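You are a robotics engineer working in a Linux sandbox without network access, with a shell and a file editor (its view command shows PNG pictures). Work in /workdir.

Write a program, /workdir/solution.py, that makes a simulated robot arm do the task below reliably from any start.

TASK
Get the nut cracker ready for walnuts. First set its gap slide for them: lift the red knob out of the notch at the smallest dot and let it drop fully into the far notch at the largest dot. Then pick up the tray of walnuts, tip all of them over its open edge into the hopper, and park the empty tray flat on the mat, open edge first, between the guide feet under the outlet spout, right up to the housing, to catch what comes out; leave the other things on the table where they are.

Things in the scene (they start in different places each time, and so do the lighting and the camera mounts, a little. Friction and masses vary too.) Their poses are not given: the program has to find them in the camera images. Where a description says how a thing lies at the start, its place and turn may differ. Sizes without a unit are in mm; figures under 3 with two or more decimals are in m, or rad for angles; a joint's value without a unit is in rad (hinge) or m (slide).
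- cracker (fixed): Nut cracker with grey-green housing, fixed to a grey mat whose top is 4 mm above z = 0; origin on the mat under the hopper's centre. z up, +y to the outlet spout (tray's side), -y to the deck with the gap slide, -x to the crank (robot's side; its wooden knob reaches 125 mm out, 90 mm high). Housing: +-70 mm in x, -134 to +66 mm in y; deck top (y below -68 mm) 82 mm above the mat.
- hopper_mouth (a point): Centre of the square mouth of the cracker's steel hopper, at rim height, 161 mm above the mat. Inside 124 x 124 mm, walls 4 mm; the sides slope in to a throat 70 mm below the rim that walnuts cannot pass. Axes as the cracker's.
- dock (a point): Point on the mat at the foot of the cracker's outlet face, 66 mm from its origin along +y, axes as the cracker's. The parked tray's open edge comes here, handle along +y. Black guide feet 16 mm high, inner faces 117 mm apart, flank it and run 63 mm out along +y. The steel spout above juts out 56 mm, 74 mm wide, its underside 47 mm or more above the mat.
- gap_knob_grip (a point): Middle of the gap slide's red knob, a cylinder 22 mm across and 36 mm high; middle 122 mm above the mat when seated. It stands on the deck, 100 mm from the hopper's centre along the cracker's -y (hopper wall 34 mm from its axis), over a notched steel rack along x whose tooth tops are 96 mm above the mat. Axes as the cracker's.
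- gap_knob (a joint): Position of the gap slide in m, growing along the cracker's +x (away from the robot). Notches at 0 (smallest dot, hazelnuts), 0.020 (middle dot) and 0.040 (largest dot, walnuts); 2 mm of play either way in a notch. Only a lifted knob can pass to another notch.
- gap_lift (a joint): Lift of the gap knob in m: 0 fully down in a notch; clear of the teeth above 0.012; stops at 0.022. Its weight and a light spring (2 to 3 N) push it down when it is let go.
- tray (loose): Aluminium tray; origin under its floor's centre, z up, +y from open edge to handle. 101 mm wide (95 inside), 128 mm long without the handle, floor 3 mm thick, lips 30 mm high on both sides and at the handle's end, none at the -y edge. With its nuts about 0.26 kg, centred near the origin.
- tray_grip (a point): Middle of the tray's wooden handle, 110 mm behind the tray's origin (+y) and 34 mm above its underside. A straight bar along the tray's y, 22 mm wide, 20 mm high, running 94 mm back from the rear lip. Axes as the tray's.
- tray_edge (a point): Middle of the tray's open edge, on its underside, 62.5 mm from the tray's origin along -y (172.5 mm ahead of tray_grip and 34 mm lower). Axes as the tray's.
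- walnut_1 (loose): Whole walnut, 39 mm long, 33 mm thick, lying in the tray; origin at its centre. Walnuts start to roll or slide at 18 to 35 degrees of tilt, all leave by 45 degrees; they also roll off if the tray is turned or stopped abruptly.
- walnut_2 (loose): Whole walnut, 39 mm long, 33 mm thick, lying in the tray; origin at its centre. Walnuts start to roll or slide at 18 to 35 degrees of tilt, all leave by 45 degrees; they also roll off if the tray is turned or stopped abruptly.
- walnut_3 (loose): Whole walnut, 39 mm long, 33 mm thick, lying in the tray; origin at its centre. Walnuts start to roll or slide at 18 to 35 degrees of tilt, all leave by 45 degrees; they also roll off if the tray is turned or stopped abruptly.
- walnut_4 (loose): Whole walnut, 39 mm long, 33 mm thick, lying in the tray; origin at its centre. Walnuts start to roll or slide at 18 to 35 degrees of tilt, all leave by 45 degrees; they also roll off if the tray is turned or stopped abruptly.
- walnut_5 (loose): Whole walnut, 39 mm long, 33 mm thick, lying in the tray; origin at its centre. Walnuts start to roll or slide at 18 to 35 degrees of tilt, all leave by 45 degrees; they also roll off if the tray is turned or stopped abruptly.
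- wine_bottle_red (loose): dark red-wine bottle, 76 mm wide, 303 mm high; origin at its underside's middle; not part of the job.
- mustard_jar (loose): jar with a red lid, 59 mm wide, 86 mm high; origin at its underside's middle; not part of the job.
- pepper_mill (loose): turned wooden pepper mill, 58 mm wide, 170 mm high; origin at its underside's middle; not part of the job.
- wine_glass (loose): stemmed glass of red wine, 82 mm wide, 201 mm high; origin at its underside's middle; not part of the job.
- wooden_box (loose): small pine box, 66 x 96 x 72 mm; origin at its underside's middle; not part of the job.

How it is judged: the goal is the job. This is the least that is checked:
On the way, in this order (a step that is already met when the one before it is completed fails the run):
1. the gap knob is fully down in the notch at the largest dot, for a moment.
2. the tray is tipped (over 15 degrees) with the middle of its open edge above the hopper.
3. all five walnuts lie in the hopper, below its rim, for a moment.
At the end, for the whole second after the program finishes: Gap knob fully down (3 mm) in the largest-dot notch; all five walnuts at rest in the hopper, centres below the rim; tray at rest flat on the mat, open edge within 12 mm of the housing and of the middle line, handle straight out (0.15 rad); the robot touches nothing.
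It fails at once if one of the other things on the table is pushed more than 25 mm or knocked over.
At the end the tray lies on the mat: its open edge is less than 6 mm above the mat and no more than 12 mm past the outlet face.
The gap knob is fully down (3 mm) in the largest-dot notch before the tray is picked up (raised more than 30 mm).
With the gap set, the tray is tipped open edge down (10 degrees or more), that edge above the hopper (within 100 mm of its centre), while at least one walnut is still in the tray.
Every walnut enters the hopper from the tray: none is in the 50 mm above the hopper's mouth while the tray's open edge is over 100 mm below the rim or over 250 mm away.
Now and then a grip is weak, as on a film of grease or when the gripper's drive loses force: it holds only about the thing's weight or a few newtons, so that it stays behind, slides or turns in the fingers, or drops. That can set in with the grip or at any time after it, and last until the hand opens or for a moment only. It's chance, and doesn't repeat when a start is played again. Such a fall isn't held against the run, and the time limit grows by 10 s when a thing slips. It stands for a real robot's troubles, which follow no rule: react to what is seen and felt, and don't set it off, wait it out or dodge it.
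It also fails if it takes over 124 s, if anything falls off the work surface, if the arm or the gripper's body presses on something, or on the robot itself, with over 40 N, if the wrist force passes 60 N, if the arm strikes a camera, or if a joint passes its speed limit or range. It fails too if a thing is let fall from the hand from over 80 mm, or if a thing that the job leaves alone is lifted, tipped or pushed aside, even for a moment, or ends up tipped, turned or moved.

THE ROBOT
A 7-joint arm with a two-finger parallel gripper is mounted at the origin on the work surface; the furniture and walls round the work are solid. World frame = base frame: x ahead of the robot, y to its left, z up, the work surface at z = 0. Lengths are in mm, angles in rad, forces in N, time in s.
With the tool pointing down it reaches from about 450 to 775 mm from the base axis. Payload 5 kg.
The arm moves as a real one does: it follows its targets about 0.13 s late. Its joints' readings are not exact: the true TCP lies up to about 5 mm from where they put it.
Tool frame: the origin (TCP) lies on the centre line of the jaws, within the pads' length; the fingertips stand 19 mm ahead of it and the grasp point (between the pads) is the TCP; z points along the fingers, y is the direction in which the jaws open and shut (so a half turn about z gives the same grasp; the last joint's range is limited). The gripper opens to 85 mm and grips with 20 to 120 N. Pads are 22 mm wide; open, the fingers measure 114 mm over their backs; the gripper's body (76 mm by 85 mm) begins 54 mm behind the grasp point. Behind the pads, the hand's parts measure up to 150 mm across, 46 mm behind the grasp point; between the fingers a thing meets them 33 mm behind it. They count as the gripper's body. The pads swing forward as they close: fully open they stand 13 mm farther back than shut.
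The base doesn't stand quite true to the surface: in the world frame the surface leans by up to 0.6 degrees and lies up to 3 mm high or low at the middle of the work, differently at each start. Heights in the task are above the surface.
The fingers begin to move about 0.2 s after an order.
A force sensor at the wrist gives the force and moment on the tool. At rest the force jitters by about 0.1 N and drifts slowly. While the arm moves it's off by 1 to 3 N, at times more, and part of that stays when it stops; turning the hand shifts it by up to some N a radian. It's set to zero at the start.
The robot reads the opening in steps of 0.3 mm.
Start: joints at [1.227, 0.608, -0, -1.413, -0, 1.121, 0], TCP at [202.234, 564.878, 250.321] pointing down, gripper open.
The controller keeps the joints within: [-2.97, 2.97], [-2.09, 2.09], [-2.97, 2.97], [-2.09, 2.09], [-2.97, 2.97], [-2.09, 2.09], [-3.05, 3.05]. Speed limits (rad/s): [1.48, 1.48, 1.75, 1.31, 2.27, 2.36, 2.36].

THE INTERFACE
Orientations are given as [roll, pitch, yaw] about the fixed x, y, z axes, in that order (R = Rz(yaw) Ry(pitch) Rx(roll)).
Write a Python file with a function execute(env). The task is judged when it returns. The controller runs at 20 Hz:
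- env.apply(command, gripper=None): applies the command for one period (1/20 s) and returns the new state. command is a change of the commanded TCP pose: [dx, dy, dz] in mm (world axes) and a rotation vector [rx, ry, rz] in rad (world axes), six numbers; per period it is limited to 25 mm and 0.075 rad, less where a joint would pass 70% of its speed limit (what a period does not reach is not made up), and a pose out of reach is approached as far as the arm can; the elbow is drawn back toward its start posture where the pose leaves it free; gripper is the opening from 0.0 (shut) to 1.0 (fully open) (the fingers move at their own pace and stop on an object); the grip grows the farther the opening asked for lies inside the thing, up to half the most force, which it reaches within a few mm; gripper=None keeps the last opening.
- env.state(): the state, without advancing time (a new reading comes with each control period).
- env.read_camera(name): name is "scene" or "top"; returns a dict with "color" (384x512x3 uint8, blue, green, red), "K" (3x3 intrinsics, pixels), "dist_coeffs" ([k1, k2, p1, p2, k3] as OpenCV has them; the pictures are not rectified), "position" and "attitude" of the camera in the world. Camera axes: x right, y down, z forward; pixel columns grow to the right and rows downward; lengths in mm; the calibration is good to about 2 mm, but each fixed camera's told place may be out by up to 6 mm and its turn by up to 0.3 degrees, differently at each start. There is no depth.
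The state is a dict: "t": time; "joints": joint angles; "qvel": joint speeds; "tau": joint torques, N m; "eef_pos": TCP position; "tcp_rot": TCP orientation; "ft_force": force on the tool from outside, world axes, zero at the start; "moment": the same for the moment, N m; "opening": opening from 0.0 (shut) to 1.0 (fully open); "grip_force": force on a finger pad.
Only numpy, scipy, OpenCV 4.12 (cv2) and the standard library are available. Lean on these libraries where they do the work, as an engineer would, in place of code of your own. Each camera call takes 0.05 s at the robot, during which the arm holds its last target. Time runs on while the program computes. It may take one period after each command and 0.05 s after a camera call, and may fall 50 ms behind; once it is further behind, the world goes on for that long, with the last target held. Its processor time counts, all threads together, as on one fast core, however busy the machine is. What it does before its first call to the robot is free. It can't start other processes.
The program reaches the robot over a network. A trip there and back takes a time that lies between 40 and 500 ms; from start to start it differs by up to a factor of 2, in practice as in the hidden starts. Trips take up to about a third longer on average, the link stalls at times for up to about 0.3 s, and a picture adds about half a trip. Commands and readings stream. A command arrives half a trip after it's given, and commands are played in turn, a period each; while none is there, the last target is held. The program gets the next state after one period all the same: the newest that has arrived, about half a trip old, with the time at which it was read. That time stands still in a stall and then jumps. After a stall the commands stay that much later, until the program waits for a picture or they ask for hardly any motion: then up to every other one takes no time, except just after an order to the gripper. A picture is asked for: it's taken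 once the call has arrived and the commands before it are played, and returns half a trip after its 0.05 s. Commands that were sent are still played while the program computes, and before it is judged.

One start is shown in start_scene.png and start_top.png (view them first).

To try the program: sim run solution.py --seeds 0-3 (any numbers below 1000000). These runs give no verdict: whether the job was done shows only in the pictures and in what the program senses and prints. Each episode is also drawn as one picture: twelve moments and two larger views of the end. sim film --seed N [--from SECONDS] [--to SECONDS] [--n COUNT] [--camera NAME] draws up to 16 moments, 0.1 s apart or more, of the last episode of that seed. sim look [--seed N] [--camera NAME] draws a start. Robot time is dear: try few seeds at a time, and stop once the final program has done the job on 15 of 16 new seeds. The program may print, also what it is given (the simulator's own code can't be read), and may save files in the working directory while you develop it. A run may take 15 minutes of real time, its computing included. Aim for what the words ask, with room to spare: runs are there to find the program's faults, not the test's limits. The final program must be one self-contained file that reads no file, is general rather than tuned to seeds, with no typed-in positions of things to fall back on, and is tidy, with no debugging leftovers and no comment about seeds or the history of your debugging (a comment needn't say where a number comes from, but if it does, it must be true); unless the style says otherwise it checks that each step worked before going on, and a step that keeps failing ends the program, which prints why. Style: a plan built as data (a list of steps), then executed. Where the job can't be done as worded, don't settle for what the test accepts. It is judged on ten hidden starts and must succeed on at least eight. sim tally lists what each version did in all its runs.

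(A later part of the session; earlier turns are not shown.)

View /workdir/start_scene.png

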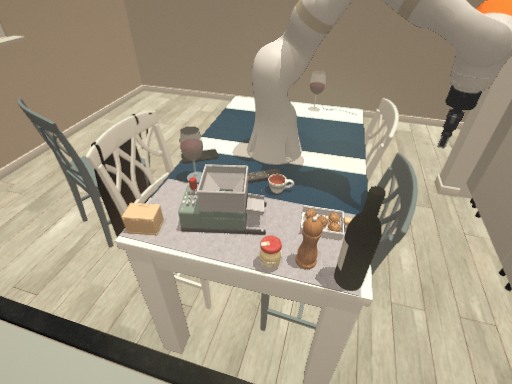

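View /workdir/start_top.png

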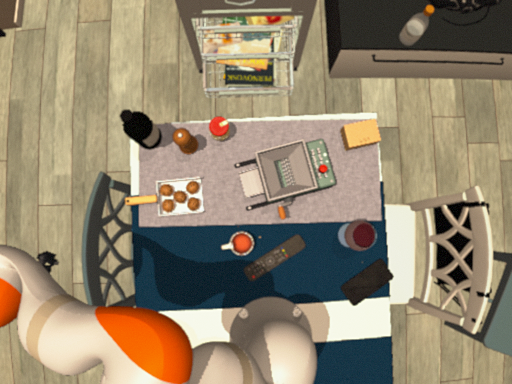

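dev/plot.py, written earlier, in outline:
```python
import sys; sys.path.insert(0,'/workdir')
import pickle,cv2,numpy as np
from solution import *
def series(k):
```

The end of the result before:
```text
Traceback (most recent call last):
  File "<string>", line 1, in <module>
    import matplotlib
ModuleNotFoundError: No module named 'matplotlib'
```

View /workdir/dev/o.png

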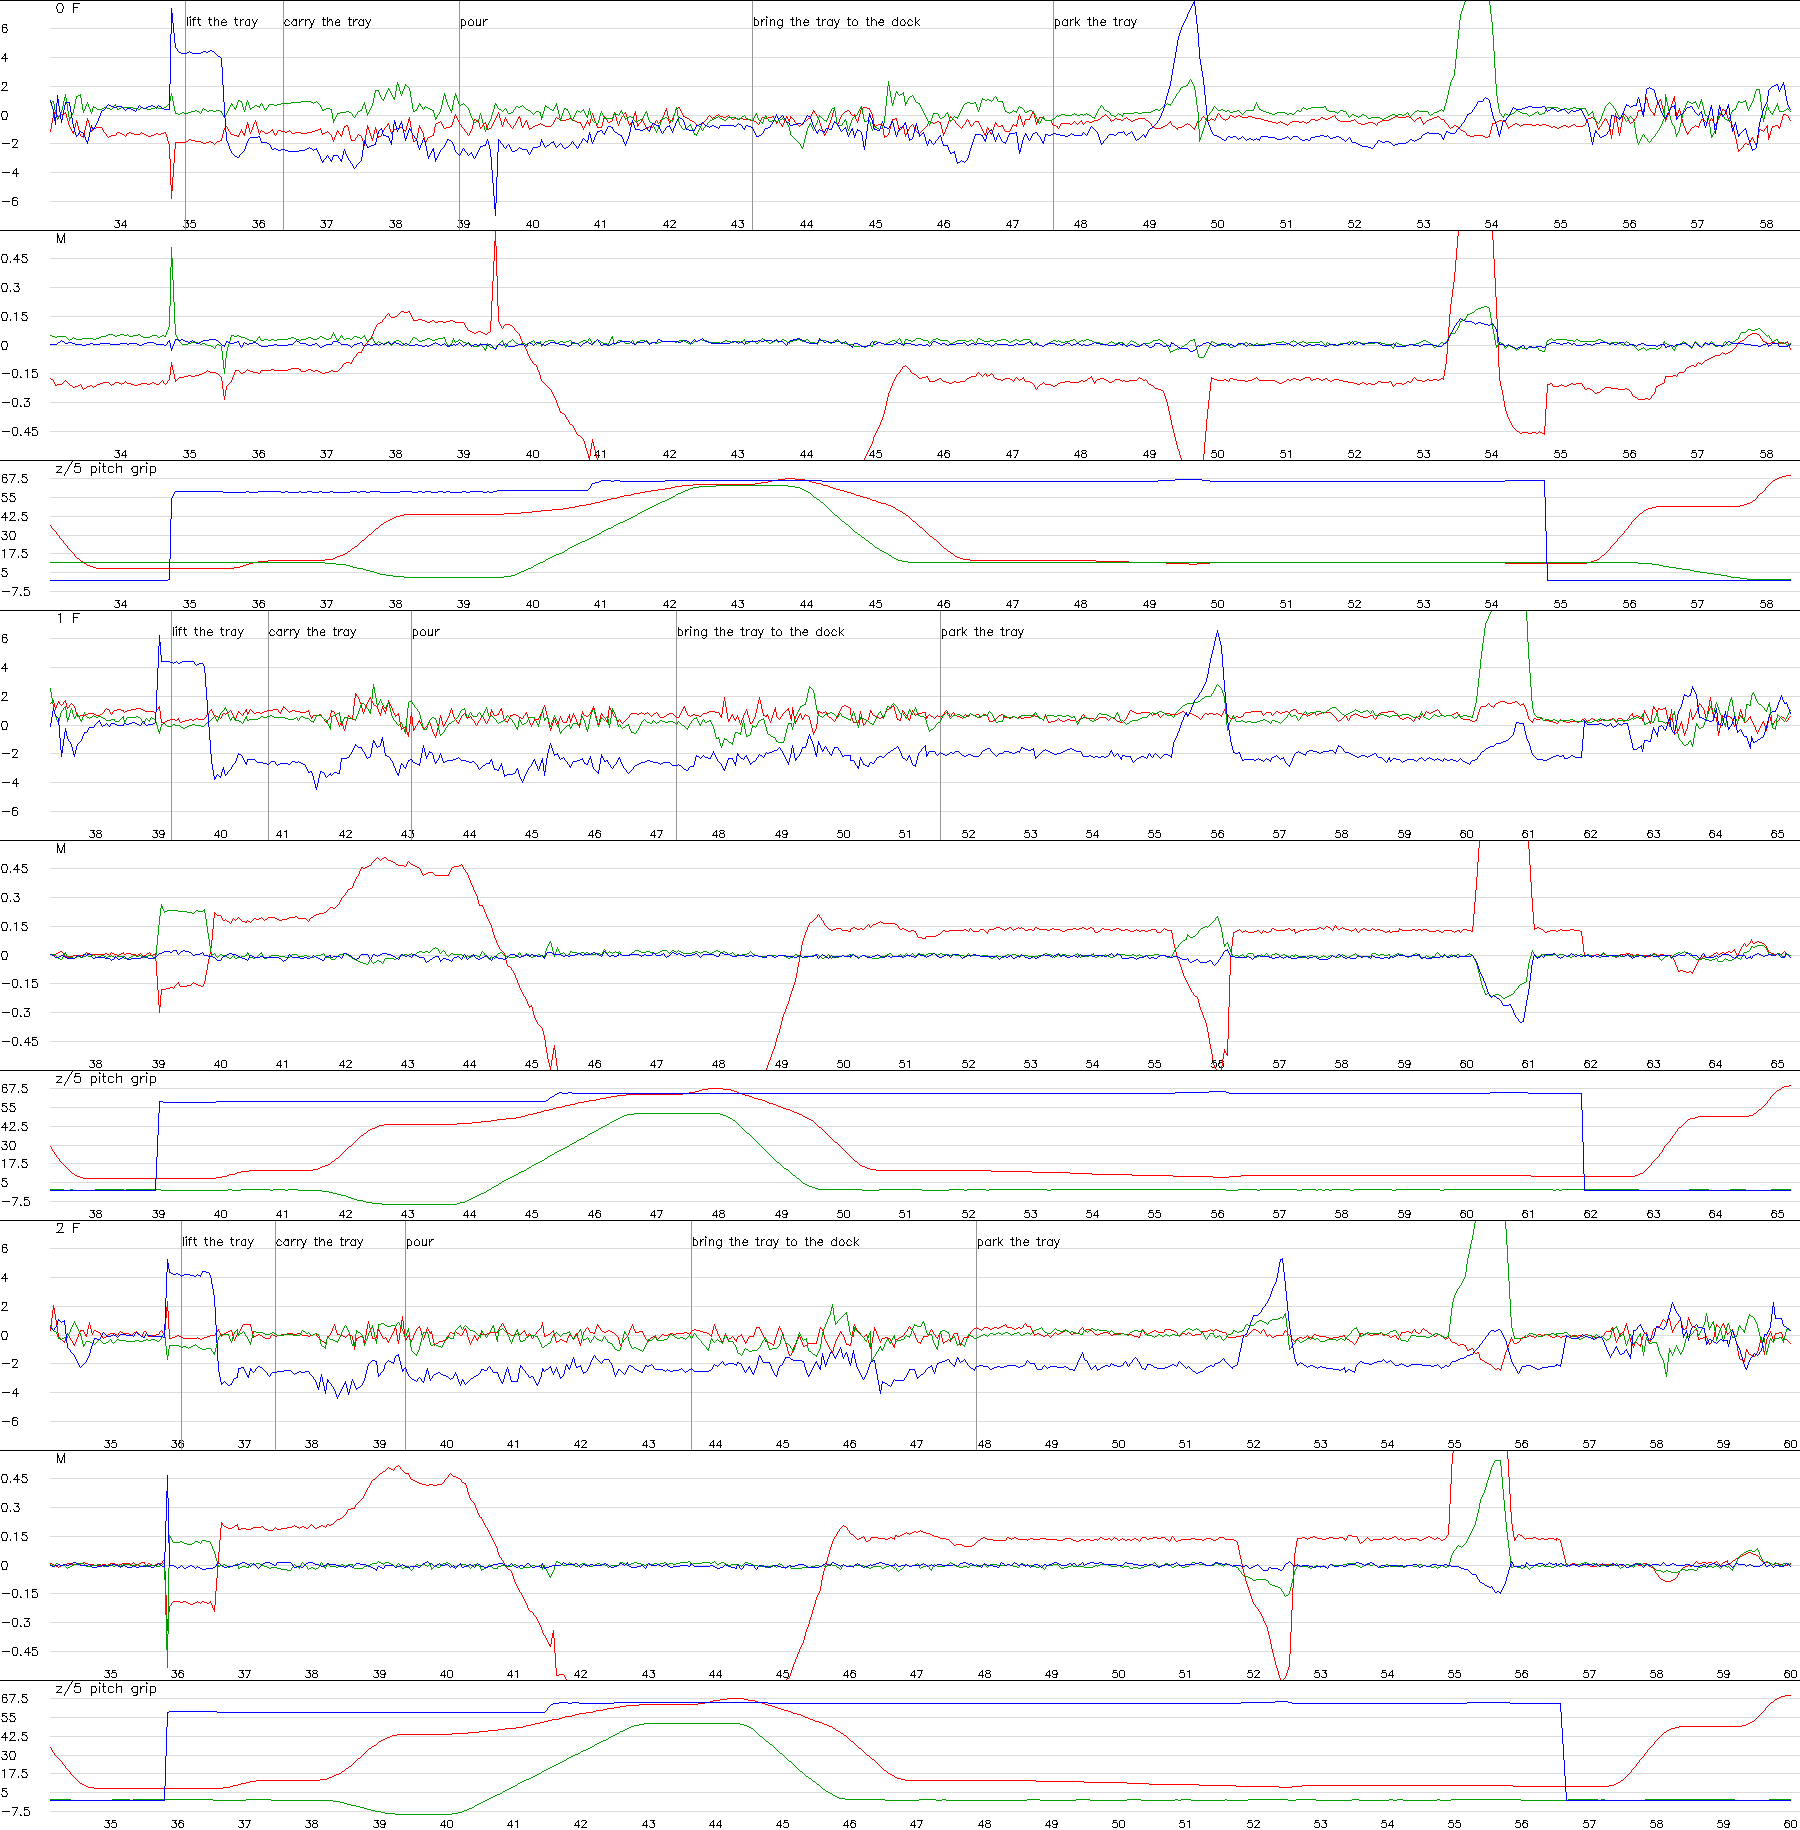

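```bash
cd /workdir/dev; cat > fin.py <<'E'
from plot import *
ims=[]
for k in sys.argv[1:]:
    d=series(k); pics=[p for _,n,p in d['pics'] if n=='top']; c=find_cracker(View(pics[0])); v=View(pics[-1])
    X,Y=np.meshgrid(np.arange(110,-110,-.6),np.arange(320,-150,-.6),indexing='ij')
    uv=v.pixels(c.to_world(np.dstack([X,Y,0*X+30]))).astype(np.float32)
    im=cv2.remap(pics[-1]['color'],uv,None,cv2.INTER_CUBIC); P=lambda x,y:(int((320-y)/.6),int((110-x)/.6))
    for y in (194,285.5): cv2.line(im,P(70,y),P(55,y),(0,255,0)); cv2.line(im,P(-70,y),P(-20 if y>200 else -55,y),(0,255,0))
    cv2.putText(im,k,(5,25),0,.8,(0,0,255),2); ims.append(im)
ims+=[0*ims[0]]*(len(ims)%2)
cv2.imwrite('o.png',np.vstack([np.hstack(ims[i:i+2]) for i in range(0,len(ims),2)]))
E
python3 fin.py 0 1 2; python3 - <<'E'
from plot import *
np.set_printoptions(precision=2,suppress=True,linewidth=200)
for k,a,b in ((0,38.9,39.7),(0,40.6,41.1),(1,45,45.6),(2,54.7,56.3),(1,59.9,61.5)):
    d=series(k); print(k)
    for i in np.where((d['t']>a)&(d['t']<b))[0]: print(round(d['t'][i],2),d['p'][i],d['yp'][i,1].round(2),d['F'][i],d['M'][i],d['op'][i].round(1),d['gf'][i].round(1))
E
```

View /workdir/dev/o.png

```text
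0
38.92 [474.43 160.46 219.63] 0.03 [-0.79  0.19 -1.82] [ 0.13  0.   -0.  ] 21.3 58.6
38.96 [477.66 153.01 219.64] 0.03 [-0.35  0.87 -2.05] [0.12 0.03 0.  ] 21.3 58.7
38.98 [479.58 148.55 219.63] 0.03 [ 0.03  1.48 -2.52] [ 0.12  0.01 -0.  ] 21.3 58.6
39.04 [484.1  138.13 219.63] 0.03 [-0.62  0.68 -2.83] [0.12 0.03 0.01] 21.3 58.6
39.1 [488.56 127.84 219.64] 0.03 [-0.96  0.8  -2.31] [ 0.12  0.01 -0.01] 21.3 58.7
39.17 [493.34 116.72 219.64] 0.03 [-1.45  0.45 -2.79] [0.07 0.01 0.01] 21.3 58.6
39.21 [496.07 110.35 219.63] 0.03 [-1.07 -0.15 -2.58] [ 0.07 -0.   -0.01] 21.3 58.7
39.26 [499.07 103.37 219.64] 0.03 [-0.29 -0.52 -3.04] [ 0.06 -0.01  0.  ] 21.3 58.7
39.32 [502.12  96.22 219.63] 0.03 [-0.46 -0.4  -2.56] [ 0.07 -0.01 -0.  ] 21.3 58.7
39.35 [503.67  92.61 219.64] 0.03 [-0.93  0.07 -2.21] [0.07 0.01 0.  ] 21.3 58.7
39.42 [506.28  86.48 219.63] 0.03 [-0.54 -1.14 -2.13] [ 0.05 -0.03  0.  ] 21.3 58.6
39.45 [507.37  83.97 219.64] 0.03 [-1.01 -0.8  -1.68] [ 0.06  0.01 -0.  ] 21.3 58.7
39.5 [508.69  80.86 219.63] 0.03 [-0.97 -0.35 -2.45] [ 0.07 -0.01  0.  ] 21.3 58.6
39.57 [509.92  78.01 219.64] 0.03 [-0.35  0.83 -6.98] [ 0.63 -0.02 -0.02] 21.3 59.0
39.62 [510.42  76.77 219.66] 0.03 [ 0.16  0.43 -1.72] [0.13 0.   0.  ] 21.3 59.6
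39.67 [510.71  76.09 219.8 ] 0.03 [-0.8   0.22 -2.03] [ 0.09  0.02 -0.  ] 21.3 59.6
0
40.62 [509.67  63.63 239.41] 0.36 [-0.29  0.38 -2.27] [-0.39  0.02 -0.01] 21.3 59.6
40.67 [509.58  62.71 241.07] 0.38 [-0.22 -0.08 -2.06] [-0.42  0.02 -0.  ] 21.3 59.6
40.69 [509.53  62.22 241.97] 0.39 [-0.31 -0.37 -1.87] [-0.42  0.01  0.01] 21.3 59.6
40.77 [509.38  60.59 245.02] 0.42 [-0.55  0.32 -2.36] [-0.47  0.01  0.01] 21.3 59.6
40.81 [509.3   59.57 246.94] 0.44 [-0.54  0.19 -1.96] [-0.48  0.01 -0.01] 21.3 59.6
40.85 [509.19  58.47 248.97] 0.45 [-0.98  0.41 -1.64] [-0.49  0.02  0.01] 21.3 59.6
40.91 [509.05  56.83 252.  ] 0.48 [-0.41 -0.18 -1.91] [-0.56  0.02  0.02] 21.3 59.7
40.93 [509.    56.09 253.32] 0.49 [-0.7   0.47 -1.24] [-0.63  0.04  0.01] 21.3 61.0
40.98 [508.88  54.84 255.54] 0.5 [ 0.09 -0.38 -1.97] [-0.49  0.01  0.  ] 21.0 64.3
41.05 [508.67  52.48 259.54] 0.53 [-0.87 -0.66 -1.14] [-0.73  0.03  0.03] 21.0 65.2
1
45.02 [420.13 122.88 247.75] 0.24 [ 0.86  0.16 -3.34] [-0.23  0.01  0.  ] 21.0 58.7
45.07 [420.53 121.59 250.26] 0.26 [ 0.27  0.55 -2.95] [-0.27 -0.   -0.01] 21.0 58.8
45.1 [420.81 120.67 252.01] 0.28 [-0.1   0.54 -2.81] [-0.26 -0.02  0.  ] 21.0 58.7
45.15 [421.24 119.25 254.66] 0.3 [ 0.38  0.5  -2.4 ] [-0.32 -0.01 -0.  ] 21.0 58.8
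45.22 [421.92 117.   258.65] 0.33 [ 0.42 -0.07 -3.17] [-0.36  0.   -0.01] 21.0 58.7
45.28 [422.39 115.43 261.3 ] 0.35 [ 1.01  0.98 -2.31] [-0.38 -0.01 -0.  ] 21.0 58.7
45.32 [422.8  114.08 263.48] 0.36 [ 1.33  0.32 -3.5 ] [-0.43 -0.01 -0.02] 21.0 58.8
45.36 [423.21 112.7  265.63] 0.38 [ 0.56  0.58 -2.05] [-0.53  0.05  0.01] 21.0 59.7
45.42 [423.81 110.71 268.61] 0.4 [-0.39 -0.1  -1.29] [-0.6   0.07  0.01] 21.0 61.7
45.47 [424.33 108.95 271.13] 0.42 [ 0.45  0.63 -2.14] [-0.47 -0.01  0.  ] 21.0 63.3
45.52 [424.98 106.84 274.04] 0.45 [-0.13  0.25 -2.01] [-0.66  0.04  0.  ] 21.0 64.5
45.58 [425.53 104.97 276.47] 0.47 [ 0.58 -0.61 -2.37] [-0.67  0.    0.  ] 21.0 64.8
2
54.71 [479.88 176.8   47.18] -0.0 [ 0.16 -0.17 -2.1 ] [ 0.15 -0.01 -0.01] 21.0 64.6
54.77 [479.89 176.68  47.18] -0.0 [-0.03 -0.01 -2.2 ] [ 0.14 -0.01  0.  ] 21.0 64.6
54.82 [479.86 176.5   47.17] -0.0 [-0.12  0.07 -2.14] [ 0.13 -0.01  0.  ] 21.0 64.6
54.85 [479.86 176.34  47.18] 0.0 [ 0.02  0.08 -2.08] [ 0.14 -0.02 -0.  ] 21.0 64.6
54.91 [479.83 175.96  47.18] -0.0 [-0.05 -0.1  -2.34] [ 0.13 -0.   -0.  ] 21.0 64.6
54.97 [479.81 175.57  47.18] -0.0 [-0.32 -0.16 -2.09] [ 0.14 -0.01  0.  ] 21.0 64.6
55.02 [479.79 175.3   47.18] -0.0 [-0.2  -0.12 -2.22] [ 0.16 -0.01 -0.  ] 21.0 64.6
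55.07 [479.78 175.17  47.18] 0.0 [-0.51  2.16 -1.87] [ 0.58  0.06 -0.01] 21.0 64.6
55.11 [479.79 175.14  47.2 ] 0.0 [-0.5   2.69 -1.81] [ 0.71  0.08 -0.01] 21.0 64.6
55.16 [479.79 175.12  47.21] 0.0 [-0.72  3.23 -1.69] [ 0.82  0.1  -0.01] 21.0 64.6
55.21 [479.79 175.11  47.22] 0.0 [-0.69  3.49 -1.65] [ 0.87  0.09 -0.02] 21.0 64.6
55.26 [479.79 175.1   47.22] 0.0 [-0.74  4.13 -1.57] [ 0.97  0.11 -0.02] 21.0 64.7
55.3 [479.79 175.06  47.23] 0.0 [-1.05  5.15 -1.45] [ 1.12  0.13 -0.03] 21.0 64.7
55.37 [479.78 175.01  47.23] 0.0 [-0.93  6.75 -1.38] [ 1.5   0.18 -0.05] 21.0 64.7
55.42 [479.79 174.96  47.25] 0.0 [-1.3   8.53 -1.05] [ 1.81  0.21 -0.05] 21.0 64.7
55.46 [479.8  174.89  47.27] 0.0 [-1.24 10.92 -0.87] [ 2.26  0.28 -0.07] 21.0 64.8
55.49 [479.81 174.83  47.29] 0.0 [-1.7  12.99 -0.69] [ 2.68  0.33 -0.09] 21.0 64.8
55.54 [479.82 174.78  47.32] 0.0 [-1.86 14.8  -0.29] [ 3.06  0.38 -0.1 ] 21.0 64.8
55.62 [479.82 174.7   47.36] 0.0 [-2.07 17.92  0.19] [ 3.65  0.47 -0.12] 21.0 64.9
55.65 [479.82 174.67  47.37] 0.0 [-2.14 19.11  0.28] [ 3.87  0.51 -0.11] 21.0 64.9
55.71 [479.81 174.64  47.39] 0.0 [-2.43 20.14  0.26] [ 4.07  0.54 -0.14] 21.0 64.9
55.75 [479.82 174.63  47.4 ] 0.0 [-2.35 20.42  0.41] [ 4.14  0.54 -0.14] 21.0 64.9
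55.78 [479.82 174.62  47.4 ] 0.0 [-2.49 20.65  0.31] [ 4.19  0.55 -0.15] 21.0 64.9
55.86 [479.8  174.92  47.36] 0.0 [-1.28 10.12 -0.3 ] [ 2.15  0.25 -0.09] 21.0 64.7
55.89 [479.8  175.08  47.22] 0.0 [-0.93  5.65 -0.79] [ 1.23  0.15 -0.05] 21.0 64.7
55.94 [479.84 175.31  46.85] 0.0 [-0.15  0.68 -1.74] [ 0.23 -0.01  0.02] 21.0 64.6
55.99 [479.84 175.61  46.32] 0.0 [-0.58 -0.23 -2.18] [ 0.13 -0.01 -0.01] 21.0 64.6
56.06 [479.84 176.12  45.69] 0.0 [-0.55 -0.25 -2.67] [ 0.16 -0.01 -0.01] 21.0 64.6
56.11 [479.84 176.35  45.41] -0.0 [-0.16 -0.21 -2.19] [ 0.15 -0.02 -0.  ] 21.0 64.6
56.15 [479.85 176.45  45.3 ] -0.0 [-0.16 -0.   -2.2 ] [ 0.13 -0.01 -0.01] 21.0 64.6
56.17 [479.85 176.47  45.27] -0.0 [-0.16 -0.14 -2.11] [ 0.14 -0.01  0.01] 21.0 64.6
56.22 [479.85 176.52  45.22] -0.0 [-0.05  0.09 -2.12] [ 0.14 -0.02 -0.  ] 21.0 64.6
1
59.92 [407.56 166.1   47.12] 0.0 [ 0.81  0.48 -2.44] [ 0.11 -0.01 -0.  ] 21.0 64.5
59.98 [407.59 166.03  47.13] 0.0 [ 0.88  0.57 -2.51] [ 0.13  0.   -0.01] 21.0 64.5
60.0 [407.6  165.98  47.12] 0.0 [ 0.62  0.71 -2.42] [ 0.13 -0.   -0.01] 21.0 64.5
60.02 [407.62 165.94  47.12] 0.0 [ 0.55  0.49 -2.34] [ 0.12 -0.01 -0.01] 21.0 64.5
60.07 [407.66 165.81  47.13] 0.0 [ 0.39  0.68 -2.56] [ 0.13 -0.01 -0.01] 21.0 64.5
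60.16 [407.74 165.54  47.12] 0.0 [ 0.36  0.59 -2.73] [ 0.13  0.01 -0.01] 21.0 64.5
60.21 [407.79 165.38  47.12] 0.0 [ 0.24  0.53 -2.48] [ 0.12 -0.   -0.  ] 21.0 64.5
60.28 [407.87 165.1   47.12] 0.0 [ 0.35  1.73 -2.38] [ 0.37 -0.04 -0.04] 21.0 64.5
60.32 [407.94 165.    47.13] 0.0 [ 1.04  3.56 -2.15] [ 0.75 -0.1  -0.08] 21.0 64.6
60.35 [408.   164.95  47.14] 0.0 [ 1.31  4.94 -1.91] [ 1.02 -0.15 -0.1 ] 21.0 64.6
60.42 [408.08 164.88  47.17] 0.0 [ 1.29  6.96 -1.68] [ 1.41 -0.2  -0.16] 21.0 64.6
60.47 [408.12 164.84  47.18] 0.0 [ 1.47  7.47 -1.55] [ 1.59 -0.2  -0.2 ] 21.0 64.7
60.52 [408.13 164.81  47.18] 0.0 [ 1.29  8.65 -1.48] [ 1.76 -0.22 -0.22] 21.0 64.7
60.55 [408.15 164.8   47.19] 0.0 [ 1.21  9.3  -1.51] [ 1.86 -0.21 -0.21] 21.0 64.7
60.59 [408.16 164.79  47.19] 0.0 [ 1.49 10.04 -1.32] [ 2.01 -0.21 -0.22] 21.0 64.7
60.66 [408.19 164.75  47.19] 0.0 [ 1.65 11.01 -1.28] [ 2.2  -0.21 -0.24] 21.0 64.7
60.71 [408.2  164.74  47.2 ] 0.0 [ 1.63 11.7  -1.12] [ 2.33 -0.23 -0.26] 21.0 64.7
60.77 [408.21 164.71  47.2 ] 0.0 [ 1.52 13.15 -1.05] [ 2.61 -0.22 -0.26] 21.0 64.8
60.82 [408.24 164.66  47.21] 0.0 [ 1.5  15.31 -0.89] [ 3.08 -0.21 -0.26] 21.0 64.8
60.87 [408.28 164.61  47.22] 0.0 [ 1.58 17.93 -0.68] [ 3.56 -0.2  -0.29] 21.0 64.8
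60.92 [408.33 164.54  47.24] 0.0 [ 1.64 21.47  0.16] [ 4.23 -0.18 -0.33] 21.0 64.9
60.98 [408.35 164.5   47.24] 0.0 [ 1.33 23.65  0.09] [ 4.63 -0.15 -0.35] 21.0 64.9
61.02 [408.32 164.58  47.25] 0.0 [ 1.46 21.84  0.12] [ 4.32 -0.15 -0.35] 21.0 64.9
61.08 [408.21 164.8   47.21] 0.0 [ 1.09 11.41 -0.87] [ 2.23 -0.14 -0.25] 21.0 64.7
61.12 [408.09 164.97  47.03] 0.0 [ 0.48  5.05 -1.13] [ 0.93 -0.05 -0.19] 21.0 64.6
61.17 [407.91 165.19  46.61] 0.0 [ 0.2   1.25 -2.08] [ 0.26  0.02 -0.04] 21.0 64.6
61.21 [407.79 165.47  46.17] 0.0 [ 0.44  0.72 -2.16] [0.13 0.   0.  ] 21.0 64.5
61.26 [407.66 165.83  45.7 ] 0.0 [ 0.36  0.55 -2.42] [ 0.14 -0.01 -0.02] 21.0 64.5
61.32 [407.56 166.09  45.37] 0.0 [ 0.44  0.54 -2.39] [ 0.13  0.   -0.  ] 21.0 64.5
61.35 [407.53 166.16  45.27] 0.0 [ 0.33  0.33 -2.48] [ 0.13  0.   -0.01] 21.0 64.5
61.38 [407.53 166.21  45.21] 0.0 [ 0.32  0.35 -2.45] [ 0.12 -0.    0.  ] 21.0 64.5
61.48 [407.52 166.27  45.15] 0.0 [ 0.24  0.34 -2.23] [ 0.13 -0.    0.  ] 21.0 64.5
```

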